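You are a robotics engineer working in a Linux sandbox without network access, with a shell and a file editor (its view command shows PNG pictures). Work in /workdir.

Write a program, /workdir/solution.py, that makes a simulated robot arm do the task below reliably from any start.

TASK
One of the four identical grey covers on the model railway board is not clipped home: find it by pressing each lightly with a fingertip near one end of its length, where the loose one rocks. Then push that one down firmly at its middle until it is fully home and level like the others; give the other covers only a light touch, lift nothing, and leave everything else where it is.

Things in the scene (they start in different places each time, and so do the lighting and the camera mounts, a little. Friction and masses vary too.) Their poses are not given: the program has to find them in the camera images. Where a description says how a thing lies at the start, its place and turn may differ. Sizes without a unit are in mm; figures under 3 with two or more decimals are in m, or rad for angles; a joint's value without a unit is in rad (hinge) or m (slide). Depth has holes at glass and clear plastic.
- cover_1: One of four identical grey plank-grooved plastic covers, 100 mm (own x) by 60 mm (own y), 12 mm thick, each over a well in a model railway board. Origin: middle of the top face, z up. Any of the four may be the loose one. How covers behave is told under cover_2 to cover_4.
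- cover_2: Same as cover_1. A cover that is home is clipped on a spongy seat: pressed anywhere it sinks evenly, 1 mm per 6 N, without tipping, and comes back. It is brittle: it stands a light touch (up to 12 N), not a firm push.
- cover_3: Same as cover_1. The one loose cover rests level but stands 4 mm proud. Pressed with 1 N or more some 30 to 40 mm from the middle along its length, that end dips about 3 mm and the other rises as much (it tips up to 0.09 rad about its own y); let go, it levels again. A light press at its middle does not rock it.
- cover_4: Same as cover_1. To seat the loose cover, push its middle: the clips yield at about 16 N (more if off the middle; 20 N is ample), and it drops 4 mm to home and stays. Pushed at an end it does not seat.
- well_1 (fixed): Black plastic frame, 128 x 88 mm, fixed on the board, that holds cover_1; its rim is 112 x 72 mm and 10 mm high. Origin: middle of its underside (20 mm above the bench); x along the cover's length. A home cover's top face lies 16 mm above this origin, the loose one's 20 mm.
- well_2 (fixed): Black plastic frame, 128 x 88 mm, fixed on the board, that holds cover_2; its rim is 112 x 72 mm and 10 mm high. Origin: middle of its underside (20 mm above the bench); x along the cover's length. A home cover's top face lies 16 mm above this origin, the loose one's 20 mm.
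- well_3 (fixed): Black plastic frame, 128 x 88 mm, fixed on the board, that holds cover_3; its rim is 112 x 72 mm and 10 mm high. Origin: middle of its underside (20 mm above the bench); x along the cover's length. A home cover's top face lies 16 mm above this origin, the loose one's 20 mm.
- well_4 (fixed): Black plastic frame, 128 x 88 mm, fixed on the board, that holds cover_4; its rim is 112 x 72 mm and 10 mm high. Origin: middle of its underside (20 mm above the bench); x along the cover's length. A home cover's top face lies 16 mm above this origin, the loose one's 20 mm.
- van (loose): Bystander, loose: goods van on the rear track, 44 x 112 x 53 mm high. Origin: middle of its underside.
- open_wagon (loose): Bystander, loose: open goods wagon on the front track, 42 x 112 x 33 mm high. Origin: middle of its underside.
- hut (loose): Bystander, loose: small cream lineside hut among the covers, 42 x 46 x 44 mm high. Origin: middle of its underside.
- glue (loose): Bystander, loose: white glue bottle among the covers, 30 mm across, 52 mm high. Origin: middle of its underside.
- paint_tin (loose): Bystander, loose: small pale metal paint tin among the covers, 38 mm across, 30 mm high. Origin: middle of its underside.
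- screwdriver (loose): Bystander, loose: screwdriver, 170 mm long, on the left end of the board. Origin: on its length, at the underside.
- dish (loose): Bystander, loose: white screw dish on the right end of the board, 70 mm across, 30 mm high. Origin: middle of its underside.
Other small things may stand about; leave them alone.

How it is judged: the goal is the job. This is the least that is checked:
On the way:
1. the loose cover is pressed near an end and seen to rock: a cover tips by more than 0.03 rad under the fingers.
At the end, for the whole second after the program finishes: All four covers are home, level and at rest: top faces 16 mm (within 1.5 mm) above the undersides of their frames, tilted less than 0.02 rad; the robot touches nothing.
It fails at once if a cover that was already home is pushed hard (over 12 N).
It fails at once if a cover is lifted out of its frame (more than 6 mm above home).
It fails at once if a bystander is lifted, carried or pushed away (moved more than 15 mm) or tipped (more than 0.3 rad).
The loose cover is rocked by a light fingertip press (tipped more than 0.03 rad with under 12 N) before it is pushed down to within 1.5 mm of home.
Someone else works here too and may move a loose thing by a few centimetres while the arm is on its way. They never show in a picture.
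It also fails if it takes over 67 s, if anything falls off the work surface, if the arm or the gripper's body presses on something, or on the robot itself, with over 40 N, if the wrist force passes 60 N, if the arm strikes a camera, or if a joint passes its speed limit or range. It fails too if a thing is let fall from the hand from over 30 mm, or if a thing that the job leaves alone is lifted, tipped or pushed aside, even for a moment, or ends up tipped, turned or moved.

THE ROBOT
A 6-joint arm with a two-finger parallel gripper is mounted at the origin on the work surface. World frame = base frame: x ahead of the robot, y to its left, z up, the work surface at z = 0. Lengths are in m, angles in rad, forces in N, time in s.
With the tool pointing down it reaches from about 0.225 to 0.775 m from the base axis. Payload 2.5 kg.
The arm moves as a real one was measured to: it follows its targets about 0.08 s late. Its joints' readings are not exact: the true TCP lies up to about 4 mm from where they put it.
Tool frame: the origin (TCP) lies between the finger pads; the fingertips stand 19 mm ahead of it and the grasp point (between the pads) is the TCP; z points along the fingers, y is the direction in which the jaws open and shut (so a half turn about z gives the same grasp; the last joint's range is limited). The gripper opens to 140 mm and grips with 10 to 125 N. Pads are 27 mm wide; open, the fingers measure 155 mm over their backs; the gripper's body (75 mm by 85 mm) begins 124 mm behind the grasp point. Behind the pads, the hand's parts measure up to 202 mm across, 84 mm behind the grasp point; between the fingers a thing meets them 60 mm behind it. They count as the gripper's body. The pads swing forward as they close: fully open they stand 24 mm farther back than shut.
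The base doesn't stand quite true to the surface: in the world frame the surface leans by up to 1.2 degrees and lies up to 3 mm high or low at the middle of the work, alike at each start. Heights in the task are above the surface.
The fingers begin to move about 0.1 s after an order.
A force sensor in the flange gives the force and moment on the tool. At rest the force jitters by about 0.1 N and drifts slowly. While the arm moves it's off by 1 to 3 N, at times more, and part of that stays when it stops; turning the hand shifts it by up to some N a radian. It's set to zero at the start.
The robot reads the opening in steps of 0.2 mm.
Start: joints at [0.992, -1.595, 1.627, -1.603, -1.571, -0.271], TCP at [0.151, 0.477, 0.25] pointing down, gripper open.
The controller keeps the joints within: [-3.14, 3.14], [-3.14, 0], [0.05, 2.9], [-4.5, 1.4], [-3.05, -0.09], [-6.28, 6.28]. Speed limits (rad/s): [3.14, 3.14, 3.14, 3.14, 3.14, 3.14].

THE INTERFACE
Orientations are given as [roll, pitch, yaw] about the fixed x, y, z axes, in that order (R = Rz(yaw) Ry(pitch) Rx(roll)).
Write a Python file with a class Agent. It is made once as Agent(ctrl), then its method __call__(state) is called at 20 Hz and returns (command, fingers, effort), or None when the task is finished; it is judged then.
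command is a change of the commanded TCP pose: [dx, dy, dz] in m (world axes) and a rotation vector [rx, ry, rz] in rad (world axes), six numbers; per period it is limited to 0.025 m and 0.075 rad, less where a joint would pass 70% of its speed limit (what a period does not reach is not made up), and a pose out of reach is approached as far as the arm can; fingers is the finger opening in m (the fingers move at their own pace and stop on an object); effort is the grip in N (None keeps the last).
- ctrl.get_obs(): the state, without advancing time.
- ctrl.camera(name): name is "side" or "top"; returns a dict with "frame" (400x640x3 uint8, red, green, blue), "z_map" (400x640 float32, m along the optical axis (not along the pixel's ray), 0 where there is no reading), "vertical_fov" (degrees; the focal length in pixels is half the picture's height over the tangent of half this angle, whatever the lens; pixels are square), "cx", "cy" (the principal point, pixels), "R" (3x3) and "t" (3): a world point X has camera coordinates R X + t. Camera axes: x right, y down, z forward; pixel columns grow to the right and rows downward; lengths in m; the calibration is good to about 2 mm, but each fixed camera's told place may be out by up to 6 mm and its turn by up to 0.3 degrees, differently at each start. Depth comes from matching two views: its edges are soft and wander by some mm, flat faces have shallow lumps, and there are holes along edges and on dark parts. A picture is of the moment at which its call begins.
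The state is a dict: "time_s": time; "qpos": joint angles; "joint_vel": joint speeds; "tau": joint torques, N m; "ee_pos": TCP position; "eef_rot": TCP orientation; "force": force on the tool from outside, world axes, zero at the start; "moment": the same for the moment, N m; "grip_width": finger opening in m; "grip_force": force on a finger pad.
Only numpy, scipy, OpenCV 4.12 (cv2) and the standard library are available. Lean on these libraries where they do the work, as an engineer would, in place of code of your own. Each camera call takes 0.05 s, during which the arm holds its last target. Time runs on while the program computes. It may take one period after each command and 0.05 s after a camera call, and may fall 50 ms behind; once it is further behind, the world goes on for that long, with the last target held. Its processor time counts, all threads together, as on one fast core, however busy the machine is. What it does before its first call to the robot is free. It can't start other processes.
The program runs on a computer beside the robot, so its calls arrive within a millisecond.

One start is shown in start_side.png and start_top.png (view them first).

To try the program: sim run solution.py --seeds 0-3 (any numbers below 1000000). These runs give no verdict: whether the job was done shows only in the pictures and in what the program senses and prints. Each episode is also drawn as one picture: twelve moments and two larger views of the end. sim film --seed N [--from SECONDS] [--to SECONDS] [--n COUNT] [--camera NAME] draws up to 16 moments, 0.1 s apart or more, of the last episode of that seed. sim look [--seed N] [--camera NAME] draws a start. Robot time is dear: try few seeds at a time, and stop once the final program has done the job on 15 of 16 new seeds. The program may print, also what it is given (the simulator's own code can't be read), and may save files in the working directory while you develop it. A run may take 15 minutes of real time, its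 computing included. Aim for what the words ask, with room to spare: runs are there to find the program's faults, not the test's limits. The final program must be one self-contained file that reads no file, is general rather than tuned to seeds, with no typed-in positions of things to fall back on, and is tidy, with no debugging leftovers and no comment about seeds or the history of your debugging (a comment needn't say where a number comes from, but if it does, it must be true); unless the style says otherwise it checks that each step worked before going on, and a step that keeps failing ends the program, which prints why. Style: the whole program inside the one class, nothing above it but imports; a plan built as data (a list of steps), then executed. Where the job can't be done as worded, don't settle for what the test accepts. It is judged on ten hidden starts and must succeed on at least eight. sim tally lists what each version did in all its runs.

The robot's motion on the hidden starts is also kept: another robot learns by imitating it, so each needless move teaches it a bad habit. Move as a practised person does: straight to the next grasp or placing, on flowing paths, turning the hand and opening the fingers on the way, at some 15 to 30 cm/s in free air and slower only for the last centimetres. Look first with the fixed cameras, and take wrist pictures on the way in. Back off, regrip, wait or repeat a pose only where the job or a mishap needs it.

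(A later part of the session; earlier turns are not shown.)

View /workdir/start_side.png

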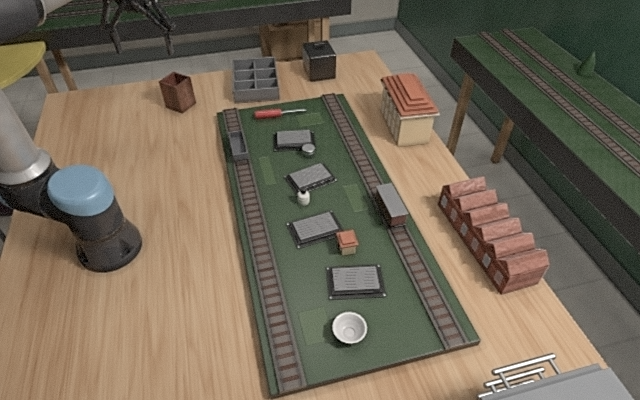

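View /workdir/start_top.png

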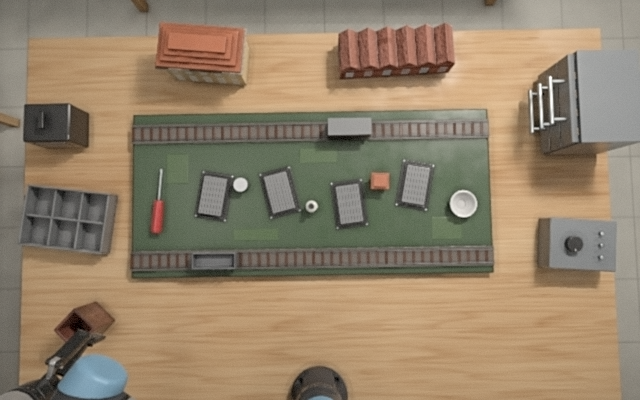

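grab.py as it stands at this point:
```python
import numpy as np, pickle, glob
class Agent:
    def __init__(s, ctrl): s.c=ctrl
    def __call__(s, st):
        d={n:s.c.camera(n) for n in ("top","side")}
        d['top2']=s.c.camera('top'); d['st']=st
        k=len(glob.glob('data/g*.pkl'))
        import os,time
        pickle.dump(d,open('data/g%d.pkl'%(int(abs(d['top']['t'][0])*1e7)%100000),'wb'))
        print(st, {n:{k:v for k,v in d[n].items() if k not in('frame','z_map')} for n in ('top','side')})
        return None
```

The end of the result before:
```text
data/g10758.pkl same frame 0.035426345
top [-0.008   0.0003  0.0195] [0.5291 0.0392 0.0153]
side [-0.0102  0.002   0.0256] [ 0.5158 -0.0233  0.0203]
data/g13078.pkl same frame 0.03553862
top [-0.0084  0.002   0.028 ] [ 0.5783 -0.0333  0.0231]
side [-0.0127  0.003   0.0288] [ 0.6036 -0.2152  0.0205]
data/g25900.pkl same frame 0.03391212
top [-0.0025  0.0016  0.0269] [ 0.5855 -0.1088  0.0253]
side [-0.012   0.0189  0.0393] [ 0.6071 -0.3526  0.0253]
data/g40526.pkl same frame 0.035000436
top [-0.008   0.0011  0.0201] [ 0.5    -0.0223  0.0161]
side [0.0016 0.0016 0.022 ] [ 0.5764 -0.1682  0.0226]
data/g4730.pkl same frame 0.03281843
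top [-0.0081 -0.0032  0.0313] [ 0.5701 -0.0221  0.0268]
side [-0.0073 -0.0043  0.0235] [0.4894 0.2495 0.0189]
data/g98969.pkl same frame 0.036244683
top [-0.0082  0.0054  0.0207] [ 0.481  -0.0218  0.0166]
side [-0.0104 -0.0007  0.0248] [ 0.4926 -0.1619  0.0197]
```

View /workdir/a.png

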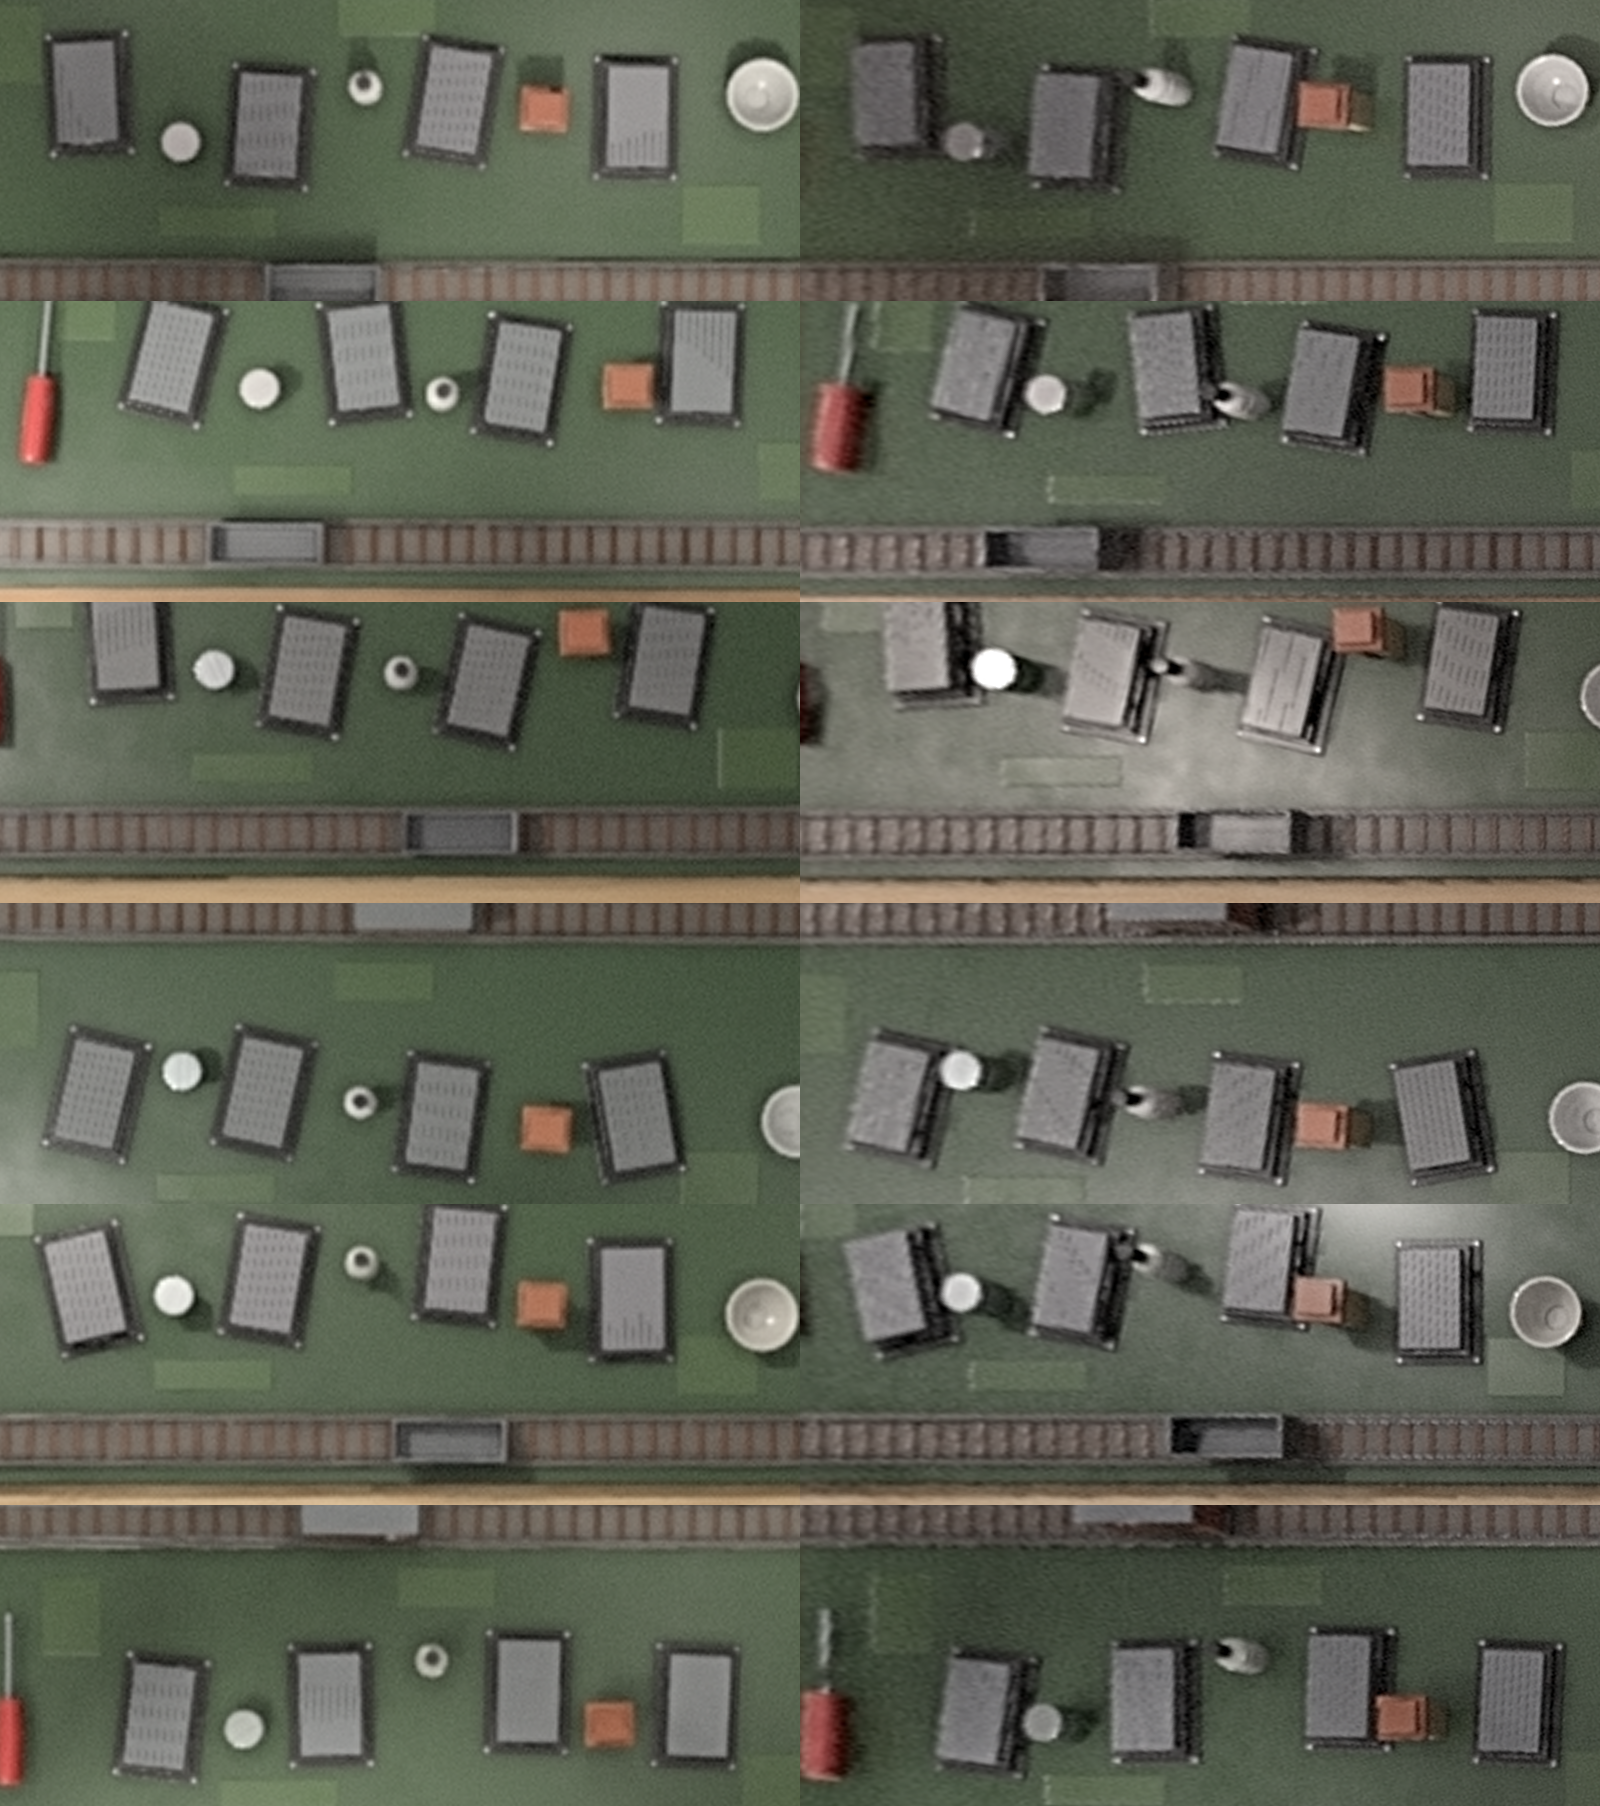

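```bash
cd /workdir; cat > vis_part.py <<'E'
    # ------------------------------------------------------------------ vision

    @staticmethod
    def focal(cam):
        return cam["frame"].shape[0] / 2 / np.tan(np.radians(cam["vertical_fov"]) / 2)

    def project(self, cam, points):
        """Pixel rows and columns of world points."""
        p = points @ cam["R"].T + cam["t"]
        scale = self.focal(cam) / p[..., 2]
        return p[..., 1] * scale + cam["cy"], p[..., 0] * scale + cam["cx"]

    def cloud(self, cam):
        """World point of every pixel."""
        z = cam["z_map"]
        row, col = np.indices(z.shape)
        scale = z / self.focal(cam)
        p = np.dstack([(col - cam["cx"]) * scale, (row - cam["cy"]) * scale, z])
        return (p - cam["t"]) @ cam["R"]

    def fit_bench(self, cloud, valid):
        """Coefficients of z = a x + b y + c for the bench as this depth picture has it."""
        p = cloud[::4, ::4][valid[::4, ::4]]
        p = p[(np.abs(p[:, 2]) < 0.04) & (np.hypot(p[:, 0], p[:, 1]) < 1.0)]
        design = np.c_[p[:, :2], np.ones(len(p))]
        plane = np.array([0.0, 0.0, np.percentile(p[:, 2], 30)])
        for band in (0.012, 0.008, 0.006, 0.005, 0.005):
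            near = np.abs(design @ plane - p[:, 2]) < band
            plane = np.linalg.lstsq(design[near], p[near, 2], rcond=None)[0]
        return plane

    def cover_blobs(self, cam):
        """Rough (x, y, heading) of the four most cover-like plateaus, and the bench's slope."""
        cloud, valid = self.cloud(cam), cam["z_map"] > 0
        plane = self.fit_bench(cloud, valid)
        height = cloud[..., 2] - cloud[..., :2] @ plane[:2] - plane[2]
        height = cv2.medianBlur(np.where(valid, height, 0).astype(np.float32), 5)
        pixel = (cam["t"] @ cam["R"][:, 2]) / -self.focal(cam)

        def disc(diameter):
            return cv2.getStructuringElement(cv2.MORPH_ELLIPSE, (int(diameter / pixel) | 1,) * 2)

        mask = ((height > self.HOME_Z - 0.007) & (height < self.HOME_Z + 0.011)).astype(np.uint8)
        mask = cv2.morphologyEx(mask, cv2.MORPH_OPEN, disc(0.015))
        mask = cv2.morphologyEx(mask, cv2.MORPH_OPEN, disc(0.046))
        count, labels = cv2.connectedComponents(mask)
        found = []
        for label in range(1, count):
            blob = labels == label
            xy = cloud[blob & valid][:, :2]
            spread, axes = np.linalg.eigh(np.cov(xy.T))
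            misfit = np.abs(np.sqrt(12 * spread[::-1]) - self.COVER_SIZE).max()
            around = cv2.dilate(blob.astype(np.uint8), disc(0.08)) > cv2.dilate(blob.astype(np.uint8), disc(0.04))
            if misfit < 0.025 and abs(np.median(height[around]) - self.BOARD_Z) < 0.007:
                found.append((misfit, *xy.mean(0), np.arctan2(axes[1, 1], axes[0, 1])))
        return np.array([f[1:] for f in sorted(found)[:self.COVERS]]), plane[:2]

    def fit_outline(self, cam, pose, z):
        """(x, y, heading) near pose at which a cover's top best matches the light-on-dark outline."""
        grey = np.log(cv2.GaussianBlur(cam["frame"].mean(2), (0, 0), 0.7) + 10)
        along, one = np.linspace(-0.85, 0.85, 14), np.ones(14)
        edge = np.vstack([np.c_[s * one, along] for s in (1, -1)] + [np.c_[along, s * one] for s in (1, -1)])
        normal = np.where(np.abs(edge) == 1, edge, 0)
        rings = np.stack([edge * self.COVER_SIZE / 2 + s * 0.0025 * normal for s in (-1, 1)])

        def cost(shifts):
            x, y, heading = (pose + shifts).T[..., None, None]
            c, s = np.cos(heading), np.sin(heading)
            px = x + c * rings[..., 0] - s * rings[..., 1]
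            py = y + s * rings[..., 0] + c * rings[..., 1]
            pixels = self.project(cam, np.stack([px, py, np.full_like(px, z)], -1))
            light = ndimage.map_coordinates(grey, pixels, order=1, mode="nearest")
            return np.tanh(2 * (light[:, 1] - light[:, 0])).mean(1)

        grid = np.mgrid[-5:6, -5:6, -2:3].reshape(3, -1).T
        best = np.zeros(3)
        for pitch in ([0.003, 0.003, 0.06], [0.0005, 0.0005, 0.015]):
            shifts = best + grid * pitch
            best = shifts[cost(shifts).argmin()]
        return pose + best

    def find_covers(self):
        """The covers as both fixed cameras see them; empty unless all four are found."""
        top = self.ctrl.camera("top")
        rough, slope = self.cover_blobs(top)
        if len(rough) < self.COVERS:
            return []
        heights = self.HOME_Z + (rough[:, :2] - rough[:, :2].mean(0)) @ slope
        poses = np.array([self.fit_outline(top, p, z) for p, z in zip(rough, heights)])
        side = self.ctrl.camera("side")
        from_side = np.array([self.fit_outline(side, p, z) for p, z in zip(poses, heights)])
        print('DBG', slope.round(4), '\n', np.c_[poses, (poses-rough)*1e3, (from_side-poses)*1e3].round(3))
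        # The cameras' mounting errors are independent, so half way between them is the better guess.
        poses[:, :2] += np.median(from_side - poses, axis=0)[:2] / 2
        covers = []
        for (x, y, heading), z in zip(poses, heights):
            axis = np.array([np.cos(heading), np.sin(heading), 0.0])
            axis *= np.sign(axis[:2] @ [x, y])
            covers.append({"middle": np.array([x, y, z]), "axis": axis})
        return covers
E
cat > off.py <<'E'
import numpy as np,cv2,pickle,glob,time
from scipy import ndimage
np.set_printoptions(suppress=True,linewidth=150)
exec("class A:\n    HOME_Z=.036;BOARD_Z=.02;COVERS=4;COVER_SIZE=np.array([.1,.06])\n"+open('vis_part.py').read())
for fn in sorted(glob.glob('data/g*.pkl')):
    d=pickle.load(open(fn,'rb'))
    a=A();a.ctrl=type('C',(),{'camera':staticmethod(lambda n:d[n])})
    t=time.process_time();c=a.find_covers();print(fn,len(c),time.process_time()-t)
E
OMP_NUM_THREADS=1 python3 off.py
```

```text
DBG [-0.0096  0.0004] 
 [[  0.558   0.314  -3.088   0.     -1.     45.     -1.5     1.5   -30.   ]
 [  0.534  -0.238  -3.168  -1.     -1.5   -45.      1.5    -0.5    15.   ]
 [  0.551  -0.054   2.971   3.     -1.     60.      0.     -0.5     0.   ]
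 [  0.525   0.132   3.083   1.     -0.5    60.     -0.5     4.5     0.   ]]
data/g10758.pkl 4 0.12043792999999997
DBG [-0.0078  0.002 ] 
 [[  0.595   0.229   2.881   0.      1.     15.     -8.     -2.5   -15.   ]
 [  0.594   0.037  -3.039   1.5     0.5     0.     -7.5    -1.5     0.   ]
 [  0.575  -0.122   2.972   0.5    -0.5    15.     -6.5     2.      0.   ]
 [  0.59   -0.303   3.105   2.     -1.5   150.     -6.     -1.    -15.   ]]
data/g13078.pkl 4 0.11388342000000001
DBG [-0.0042  0.001 ] 
 [[  0.572  -0.088   2.922   4.5     0.    -15.     -1.      5.5     0.   ]
 [  0.582   0.093   2.968  -2.5     1.     60.     -1.5     5.5   -30.   ]
 [  0.592  -0.266   2.979   2.5    -1.    -30.     -0.5     5.5    15.   ]
 [  0.615   0.275  -3.063   4.5     3.     30.     -1.5     8.5   -30.   ]]
data/g25900.pkl 4 0.11030416999999998
DBG [-0.0073  0.0009] 
 [[  0.437  -0.042   3.001   0.     -0.5   -45.      0.      4.     15.   ]
 [  0.437  -0.237  -2.979   2.     -1.5    30.      1.5     6.      0.   ]
 [  0.461   0.138   2.924   5.     -3.     60.     -0.5     5.    -15.   ]
 [  0.46    0.306   2.911   2.      0.5   -30.     -2.5     6.5     0.   ]]
data/g40526.pkl 4 0.11396088999999998
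DBG [-0.0071 -0.0027] 
 [[  0.594  -0.06    3.032   2.      0.      0.      0.      1.5     0.   ]
 [  0.567   0.315  -2.909   5.      2.    -45.      1.5     0.5   -15.   ]
 [  0.576   0.133   2.973   0.      2.5    60.      0.     -1.5   -30.   ]
 [  0.555  -0.232   3.151  -1.5    -2.     15.      0.5     2.5   -15.   ]]
data/g4730.pkl 4 0.12013562
DBG [-0.0089  0.0059] 
 [[   0.439    0.241    3.027    2.5      0.5    -90.       5.     -15.5    -15.   ]
 [   0.451    0.07     3.158   -2.5     -0.5     75.       4.5    -13.     -15.   ]
 [   0.449   -0.299    3.104   -0.5     -0.5    120.       5.5    -10.5    -15.   ]
 [   0.465   -0.128   -3.166    0.5     -2.5   -150.       4.5     -8.5      0.   ]]
data/g98969.pkl 4 0.11124777999999991
```

```bash
cd /workdir; sed -i 's/np.mgrid\[-5:6, -5:6, -2:3\]/np.mgrid[-6:7, -6:7, -4:5]/; s/\[0.0005, 0.0005, 0.015\]/[0.0005, 0.0005, 0.01]/' vis_part.py
cat > exp_head.py <<'E'
import numpy as np, cv2, pickle
from scipy import ndimage
from scipy.spatial.transform import Rotation
class Agent:
    HOME_Z=.036;BOARD_Z=.02;COVERS=4;COVER_SIZE=np.array([.1,.06]);TIP=.019;DT=.05
    def __init__(self,ctrl):
        self.ctrl=ctrl;self.g=self.run();self.log=[];self.tag=''
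    def __call__(self,st):
        self.st=st
        r=next(self.g,None)
        self.log.append((self.tag,st['time_s'],*self.cmd,*st['ee_pos'],*st['force'],*st['moment'],st['grip_width']))
        if r is None: pickle.dump(self.log,open('data/log%d.pkl'%self.id,'wb'))
        return r
    def to(self,p):
        d=p-self.cmd;self.cmd=p.copy()
        return np.r_[d[:3],0,0,d[3]],0.0,40
    def travel(self,goal,axis,high):
        s=self.cmd.copy();yaw=np.arctan2(axis[1],axis[0])+np.pi/2
        yaw=s[3]+(yaw-s[3]+np.pi/2)%np.pi-np.pi/2
        T=max(.5,np.linalg.norm(goal[:2]-s[:2])/.17)
        mj=lambda u:(lambda u:u**3*(10-15*u+6*u*u))(np.clip(u,0,1))
        lead=.2 if s[2]<high else 0
        tot=lead+T+.3
        for t in np.arange(.05,tot+.05,.05):
            p=s+mj((t-lead)/T)*np.r_[goal[:2]-s[:2],0,yaw-s[3]]
            p[2]+=(high-s[2])*mj(t/(.5 if lead else T))+(goal[2]-high)*mj((t-tot+.6)/.6)
            yield self.to(p)
    def press(self,lim,v):
        F=[]
        for i in range(250):
            F.append(self.st['force'][2])
            if i>8 and F[-1]-np.mean(F[5:9])>lim: break
            yield self.to(self.cmd-[0,0,v*.05,0])
        for i in range(8): yield self.to(self.cmd)
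    def run(self):
        self.cmd=np.r_[self.st['ee_pos'],self.st['eef_rot'][2]]
        cs=sorted(self.find_covers(),key=lambda c:-c['middle'][1]);self.id=int(cs[0]['middle'][0]*1e4);print(self.id)
        for i,c in enumerate(cs):
            self.tag='t%d'%i
            yield from self.travel(c['middle']-.038*c['axis']+[0,0,self.TIP+.014],c['axis'],c['middle'][2]+self.TIP+.06)
            self.tag='p%d'%i
            yield from self.press(3,.005)
        self.tag='e'
        for i in range(10): yield self.to(self.cmd+[0,0,.003,0])
E
cat exp_head.py vis_part.py > exp.py; sim run exp.py --seeds 0-1; ls pics data; python3 -c "import matplotlib"
```

```text
seed 0: ran (22.2 s, 0.2 s of it while the program computed)
  peaks (forces smoothed over 0.04 s; joint_speed as a share of its limit): {'wrist_N': 5.07, 'joint_speed': 0.36}
  printed:
    DBG [-0.0078  0.002 ] 
     [[ 5.950e-01  2.290e-01  2.886e+00  0.000e+00  1.000e+00  2.000e+01
      -8.000e+00 -2.500e+00 -2.000e+01]
     [ 5.940e-01  3.700e-02 -3.029e+00  1.500e+00  5.000e-01  1.000e+01
      -7.500e+00 -1.500e+00 -2.000e+01]
     [ 5.750e-01 -1.220e-01  2.977e+00  5.000e-01 -5.000e-01  2.000e+01
      -6.500e+00  2.000e+00  0.000e+00]
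     [ 5.900e-01 -3.030e-01  3.105e+00  2.000e+00 -1.500e+00  1.500e+02
      -6.000e+00 -1.000e+00 -1.000e+01]]
    5914
seed 1: ran (21.13 s, 0.18 s of it while the program computed)
  peaks (forces smoothed over 0.04 s; joint_speed as a share of its limit): {'wrist_N': 6.62, 'joint_speed': 0.32}
  printed:
    DBG [-0.0089  0.0059] 
     [[ 4.390e-01  2.410e-01  3.027e+00  2.500e+00  5.000e-01 -9.000e+01
       5.000e+00 -1.550e+01 -2.000e+01]
     [ 4.510e-01  7.000e-02  3.163e+00 -2.500e+00 -5.000e-01  8.000e+01
       5.000e+00 -1.300e+01 -2.000e+01]
     [ 4.490e-01 -2.990e-01  3.104e+00 -5.000e-01 -5.000e-01  1.200e+02
       6.000e+00 -1.050e+01 -1.000e+01]
     [ 4.650e-01 -1.280e-01 -3.156e+00  5.000e-01 -2.500e+00 -1.400e+02
       4.500e+00 -9.000e+00 -2.000e+01]]
    4417
seed 0 drawn, picture: /workdir/pics/film_8_0.png
seed 1 drawn, picture: /workdir/pics/film_8_1.png
2 run
data:
g10758.pkl
g13078.pkl
g25900.pkl
g40526.pkl
g4730.pkl
g98969.pkl
log4417.pkl
log5914.pkl

pics:
film_8_0.png
film_8_1.png
Traceback (most recent call last):
  File "<string>", line 1, in <module>
    import matplotlib
ModuleNotFoundError: No module named 'matplotlib'
```

```bash
cd /workdir; cat > plot.py <<'E'
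import pickle,sys,numpy as np,cv2
ims=[]
for fn in sys.argv[1:]:
    L=pickle.load(open(fn,'rb'));A=np.array([l[1:] for l in L]);t=A[:,0]
    W,H=1900,500;im=np.full((H,W,3),255,np.uint8)
    for f in range(-3,9): y=int(H-(f+3)*H/12);cv2.line(im,(0,y),(W,y),(220,)*3);cv2.putText(im,'%dN/%dmm'%(f,50+(f+3)*2),(0,y),0,.4,(0,0,0))
    for s in range(int(t[-1])+1): x=int(s/t[-1]*W);cv2.line(im,(x,0),(x,H),(230,)*3);cv2.putText(im,str(s),(x,12),0,.4,(0,0,0))
    for v,c in((A[:,8],(200,200,255)),(A[:,9],(180,240,180)),(A[:,10],(255,0,0)),((A[:,7]*1e3-50)/2-3,(0,0,0)),((A[:,3]*1e3-50)/2-3,(0,128,255))):
        cv2.polylines(im,[np.c_[t/t[-1]*W,H-(v+3)*H/12].astype(np.int32)],False,c,1,cv2.LINE_AA)
    ims.append(im)
cv2.imwrite('a.png',np.vstack(ims))
E
python3 plot.py data/log5914.pkl data/log4417.pkl
```

View /workdir/a.png

View /workdir/pics/film_8_0.png

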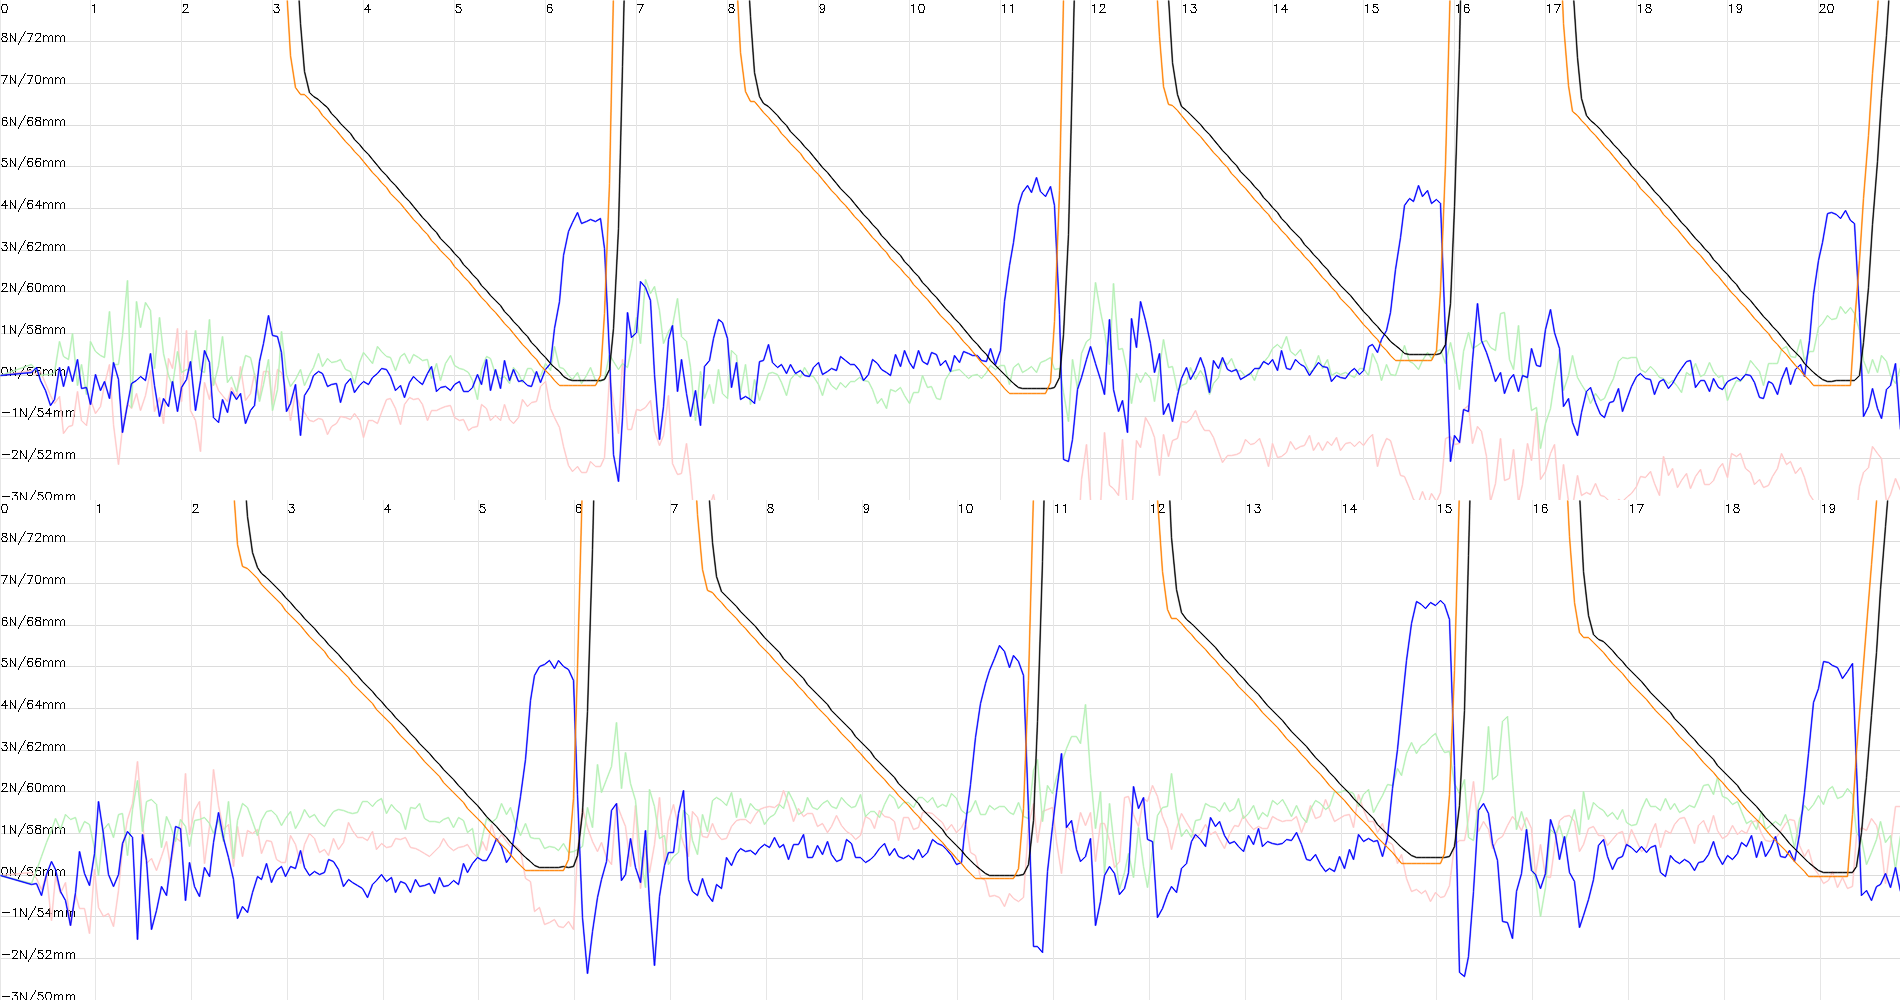

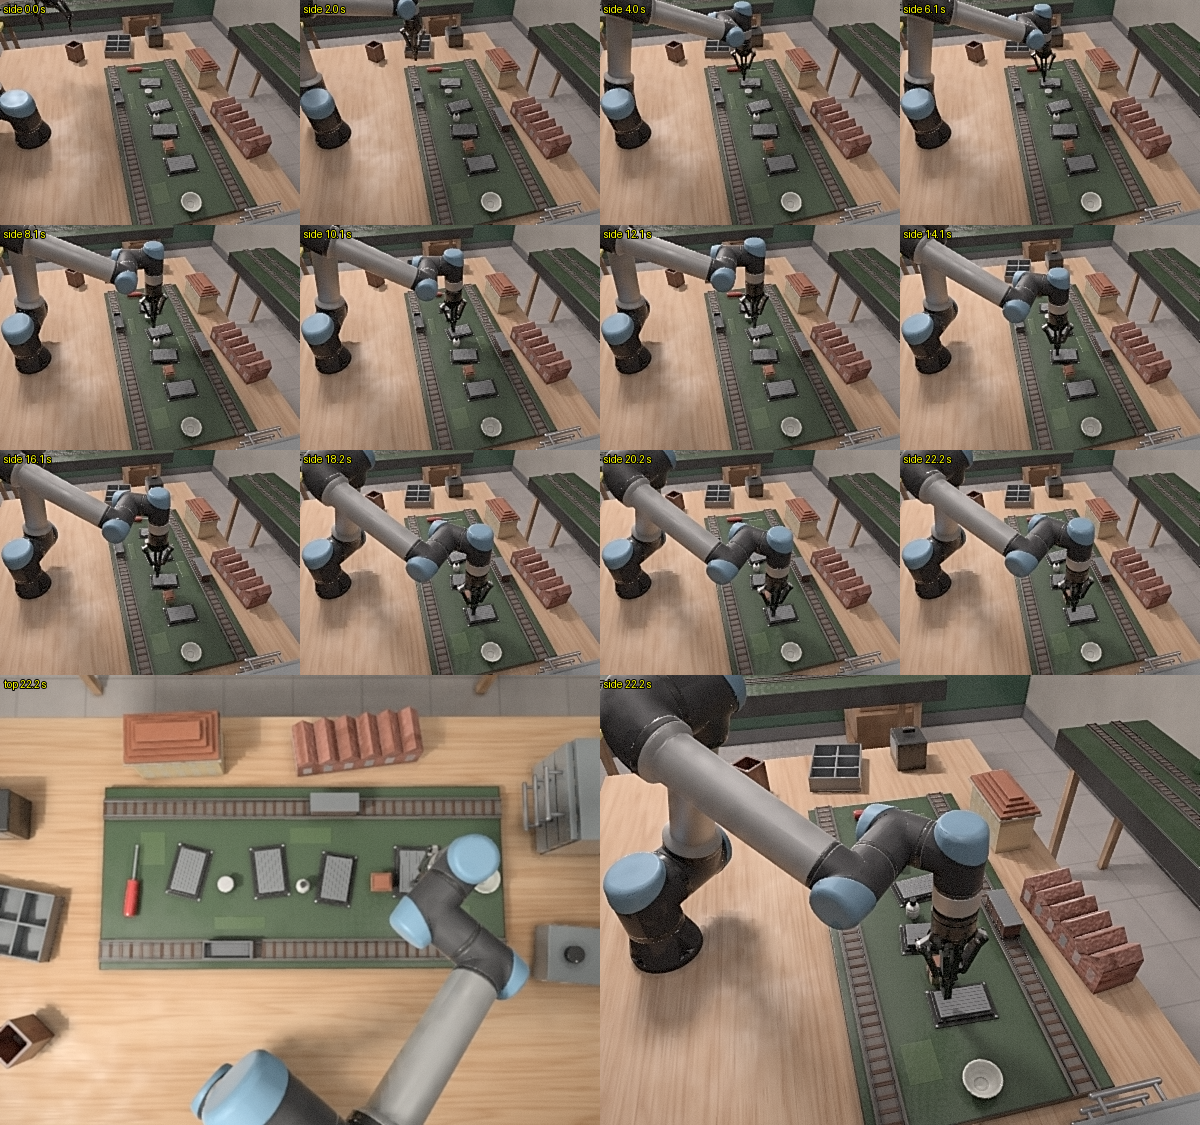

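```bash
cd /workdir; sed -i '/DBG/d' vis_part.py; python3 - <<'E'
s=open('exp_head.py').read()
i=s.index('        for i,c in enumerate(cs)')
s=s[:i]+'''        pics={'cs':cs,'start':self.ctrl.camera('side')};hs=[]
        for i,c in enumerate(cs):
            self.tag='t%d'%i
            yield from self.travel(c['middle']-.038*c['axis']+[0,0,self.TIP+.010],c['axis'],c['middle'][2]+self.TIP+.06)
            pics['h%d'%i]=self.ctrl.camera('side')
            self.tag='p%d'%i
            yield from self.press(2.5,.006)
            pics['p%d'%i]=self.ctrl.camera('side')
            hs.append(self.st['ee_pos'][2]+self.st['force'][2]/5000)
        print(np.round(np.array(hs)*1e3,2))
        pickle.dump(pics,open('data/pics%d.pkl'%self.id,'wb'))
        c=cs[2]
        yield from self.travel(c['middle']+[0,0,self.TIP+.012],c['axis'],c['middle'][2]+self.TIP+.06)
        self.tag='s'
        for i in range(200):
            F=self.st['force'][2]
            if F>24 or self.st['ee_pos'][2]<np.median(hs)-.001: break
            yield self.to(self.cmd-[0,0,.0003,0])
        for i in range(10): yield self.to(self.cmd)
        for i in range(10): yield self.to(self.cmd+[0,0,.0003,0])
        for i in range(10): yield self.to(self.cmd+[0,0,.003,0])
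'''
open('exp_head.py','w').write(s)
E
cat exp_head.py vis_part.py > exp.py; sim run exp.py --seeds 0-1
python3 - <<'E'
import pickle,glob,numpy as np
np.set_printoptions(suppress=True,linewidth=150,precision=2)
for fn in glob.glob('data/log*'):
    L=pickle.load(open(fn,'rb'));A=np.array([l[1:] for l in L if l[0]=='s'])
    print(np.c_[A[:,0],A[:,3]*1e3,A[:,7]*1e3,A[:,8:14]][15:-8])
E
```

```text
seed 0: ran (23.0 s, 0.2 s of it while the program computed)
  peaks (forces smoothed over 0.04 s; joint_speed as a share of its limit): {'wrist_N': 16.92, 'joint_speed': 0.36}
  printed:
    5914
    [56.5  56.3  57.85 56.33]
seed 1: ran (21.52 s, 0.17 s of it while the program computed)
  peaks (forces smoothed over 0.04 s; joint_speed as a share of its limit): {'wrist_N': 16.97, 'joint_speed': 0.32}
  printed:
    4417
    [57.2  57.07 58.15 57.11]
seed 0 drawn, picture: /workdir/pics/film_10_0.png
seed 1 drawn, picture: /workdir/pics/film_10_1.png
2 run
[[18.8  62.14 62.86 -1.5   0.44 -0.23  0.02  0.08  0.  ]
 [18.85 61.84 62.56 -1.39  0.18  0.02  0.02  0.07  0.01]
 [18.9  61.54 62.26 -1.09 -0.   -0.22  0.    0.06 -0.  ]
 [18.95 61.24 61.95 -0.98  0.07 -0.23 -0.    0.05 -0.  ]
 [19.   60.94 61.66 -1.33 -0.57 -0.07 -0.01  0.05  0.01]
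 [19.05 60.64 61.36 -0.75 -0.33 -0.03 -0.01  0.05  0.02]
 [19.1  60.34 61.06 -0.83 -0.07  0.01 -0.    0.05  0.01]
 [19.15 60.04 60.76 -0.8  -0.08 -0.04 -0.    0.06 -0.  ]
 [19.2  59.74 60.46 -1.15  0.09  0.08  0.01  0.05  0.  ]
 [19.25 59.44 60.17 -1.48  0.56  1.04  0.04  0.13 -0.  ]
 [19.3  59.14 59.93 -2.23  0.63  2.08  0.1   0.31 -0.01]
 [19.35 58.84 59.69 -2.56  0.68  2.9   0.15  0.48 -0.  ]
 [19.4  58.54 59.46 -3.24  0.54  4.07  0.21  0.63 -0.  ]
 [19.45 58.24 59.24 -3.65  1.21  5.65  0.27  0.8  -0.  ]
 [19.5  57.94 59.01 -3.9   1.41  6.79  0.35  0.95 -0.02]
 [19.55 57.64 58.79 -4.2   1.59  7.75  0.42  1.12 -0.  ]
 [19.6  57.34 58.56 -4.3   2.12  9.31  0.48  1.28 -0.01]
 [19.65 57.04 58.33 -5.01  2.35 10.8   0.56  1.45 -0.01]
 [19.7  56.74 58.11 -5.43  2.34 11.58  0.61  1.62 -0.  ]
 [19.75 56.44 57.88 -6.18  2.49 13.14  0.68  1.78 -0.01]
 [19.8  56.14 57.65 -6.53  3.14 14.45  0.75  1.95 -0.  ]
 [19.85 55.84 57.43 -7.28  2.79 15.4   0.8   2.13 -0.  ]
 [19.9  55.54 57.18 -7.68  2.98 15.7   0.83  2.2  -0.01]
 [19.95 55.24 56.9  -7.56  2.72 15.93  0.82  2.2  -0.  ]
 [20.   54.94 56.61 -7.27  3.13 15.85  0.83  2.22 -0.01]
 [20.05 54.64 56.31 -7.62  3.03 15.59  0.83  2.23  0.  ]
 [20.1  54.34 56.01 -7.46  3.06 15.9   0.83  2.21 -0.  ]
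 [20.15 54.04 55.71 -7.16  2.93 16.03  0.85  2.22 -0.01]
 [20.2  54.04 55.41 -7.28  2.99 15.96  0.84  2.24 -0.01]
 [20.25 54.04 55.13 -7.43  3.09 15.5   0.84  2.19 -0.01]
 [20.3  54.04 55.   -7.42  2.92 15.71  0.82  2.19 -0.  ]
 [20.35 54.04 54.98 -7.37  3.02 15.53  0.83  2.22 -0.  ]
 [20.4  54.04 54.97 -7.67  2.85 15.47  0.83  2.23 -0.01]
 [20.45 54.04 54.97 -7.4   2.93 15.62  0.83  2.23 -0.01]
 [20.5  54.04 54.98 -7.19  2.92 15.45  0.82  2.23 -0.01]
 [20.55 54.04 54.97 -7.55  2.89 15.38  0.83  2.22 -0.  ]
 [20.6  54.04 54.97 -7.29  2.8  15.55  0.83  2.22 -0.01]
 [20.65 54.04 54.97 -7.41  3.05 15.62  0.83  2.22 -0.  ]
 [20.7  54.34 54.98 -7.43  3.02 15.45  0.83  2.22 -0.  ]
 [20.75 54.64 55.   -7.22  2.78 15.38  0.81  2.17 -0.  ]
 [20.8  54.94 55.16 -7.08  2.65 14.49  0.79  2.09 -0.01]
 [20.85 55.24 55.38 -6.98  2.39 13.61  0.75  2.01  0.01]
 [20.9  55.54 55.6  -6.42  2.33 11.77  0.68  1.84 -0.01]
 [20.95 55.84 55.84 -6.04  2.34 10.71  0.61  1.65 -0.  ]
 [21.   56.14 56.08 -5.78  1.9   9.57  0.53  1.48 -0.  ]
 [21.05 56.44 56.3  -5.18  1.77  8.29  0.46  1.32 -0.  ]
 [21.1  56.74 56.52 -4.59  1.75  7.27  0.4   1.14  0.  ]
 [21.15 57.04 56.75 -3.89  1.59  5.8   0.34  0.99 -0.01]
 [21.2  60.04 56.98 -3.69  1.4   4.95  0.28  0.83 -0.  ]
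 [21.25 63.04 57.44 -1.78  0.56  1.58  0.06  0.3  -0.01]
 [21.3  66.04 59.14 -2.09  1.44 -1.19  0.03  0.1   0.  ]]
[[17.57 61.51 62.23  1.08  1.65  0.16  0.02  0.   -0.  ]
 [17.62 61.21 61.92  1.03  1.81  0.33  0.02  0.01 -0.01]
 [17.68 60.91 61.62  0.92  1.55  0.24  0.02  0.01 -0.01]
 [17.73 60.61 61.32  1.25  2.29  0.17  0.01  0.01 -0.01]
 [17.77 60.31 61.02  1.14  1.98  0.28  0.01  0.01 -0.01]
 [17.82 60.01 60.73  1.27  2.18  0.5   0.02  0.03 -0.02]
 [17.88 59.71 60.46  0.88  2.03  1.97  0.09  0.17 -0.01]
 [17.93 59.41 60.2   0.32  2.49  3.3   0.17  0.33 -0.01]
 [17.98 59.11 59.96 -0.34  2.73  4.64  0.27  0.51 -0.01]
 [18.02 58.81 59.71 -0.73  3.1   5.77  0.36  0.68 -0.  ]
 [18.07 58.51 59.47 -1.22  3.56  7.52  0.45  0.85 -0.01]
 [18.12 58.21 59.22 -1.66  3.26  8.63  0.55  1.02 -0.01]
 [18.18 57.91 58.97 -2.16  3.36  9.91  0.64  1.19 -0.03]
 [18.23 57.61 58.73 -2.88  3.52 11.45  0.74  1.36 -0.01]
 [18.27 57.31 58.49 -2.86  3.87 12.57  0.85  1.53 -0.02]
 [18.32 57.01 58.24 -3.71  4.07 14.09  0.93  1.7  -0.02]
 [18.38 56.71 58.   -4.14  4.27 15.63  1.03  1.87 -0.01]
 [18.43 56.41 57.76 -4.87  4.7  16.32  1.1   2.01 -0.02]
 [18.48 56.11 57.49 -4.92  4.48 16.37  1.1   2.03 -0.01]
 [18.52 55.81 57.18 -5.    4.81 16.41  1.11  2.03 -0.01]
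 [18.57 55.51 56.89 -4.83  4.75 15.83  1.1   2.04 -0.01]
 [18.62 55.21 56.59 -4.88  4.37 15.74  1.1   2.04 -0.02]
 [18.68 54.91 56.28 -4.57  4.37 15.77  1.11  2.05 -0.03]
 [18.73 54.91 55.99 -4.68  4.31 15.87  1.1   2.05 -0.02]
 [18.77 54.91 55.71 -4.57  4.4  15.56  1.08  2.02 -0.02]
 [18.82 54.91 55.59 -4.26  4.35 15.79  1.08  2.03 -0.02]
 [18.88 54.91 55.56 -4.66  4.35 15.59  1.09  2.04 -0.03]
 [18.93 54.91 55.56 -4.36  4.48 15.71  1.09  2.06 -0.02]
 [18.98 54.91 55.56 -4.55  4.28 15.74  1.1   2.04 -0.03]
 [19.02 54.91 55.56 -4.68  4.34 15.96  1.09  2.04 -0.03]
 [19.07 54.91 55.56 -4.34  4.25 15.71  1.1   2.05 -0.03]
 [19.12 54.91 55.56 -4.88  4.24 15.51  1.1   2.04 -0.03]
 [19.18 54.91 55.56 -4.49  4.44 15.82  1.1   2.04 -0.03]
 [19.23 55.21 55.56 -4.5   4.28 15.51  1.1   2.06 -0.03]
 [19.27 55.51 55.59 -4.21  4.17 15.24  1.07  1.99 -0.02]
 [19.32 55.81 55.74 -4.19  4.09 14.4   1.03  1.96 -0.02]
 [19.38 56.11 55.97 -3.71  3.89 13.2   0.97  1.83 -0.03]
 [19.43 56.41 56.22 -3.05  3.74 11.88  0.88  1.67 -0.03]
 [19.48 56.71 56.47 -2.68  3.48 10.34  0.78  1.5  -0.03]
 [19.52 57.01 56.72 -2.29  2.62  8.84  0.68  1.33 -0.04]
 [19.57 57.31 56.96 -1.61  2.88  7.7   0.59  1.16 -0.03]
 [19.62 57.61 57.2  -1.54  2.33  6.43  0.5   0.98 -0.03]
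 [19.68 57.91 57.45 -1.4   2.29  5.41  0.4   0.81 -0.03]
 [19.73 60.91 57.69 -0.83  2.16  3.64  0.31  0.64 -0.02]
 [19.77 63.91 58.18  1.43  0.49 -0.07 -0.01  0.05 -0.01]
 [19.82 66.91 59.96  1.67  0.71 -0.59  0.02  0.01 -0.02]]
```

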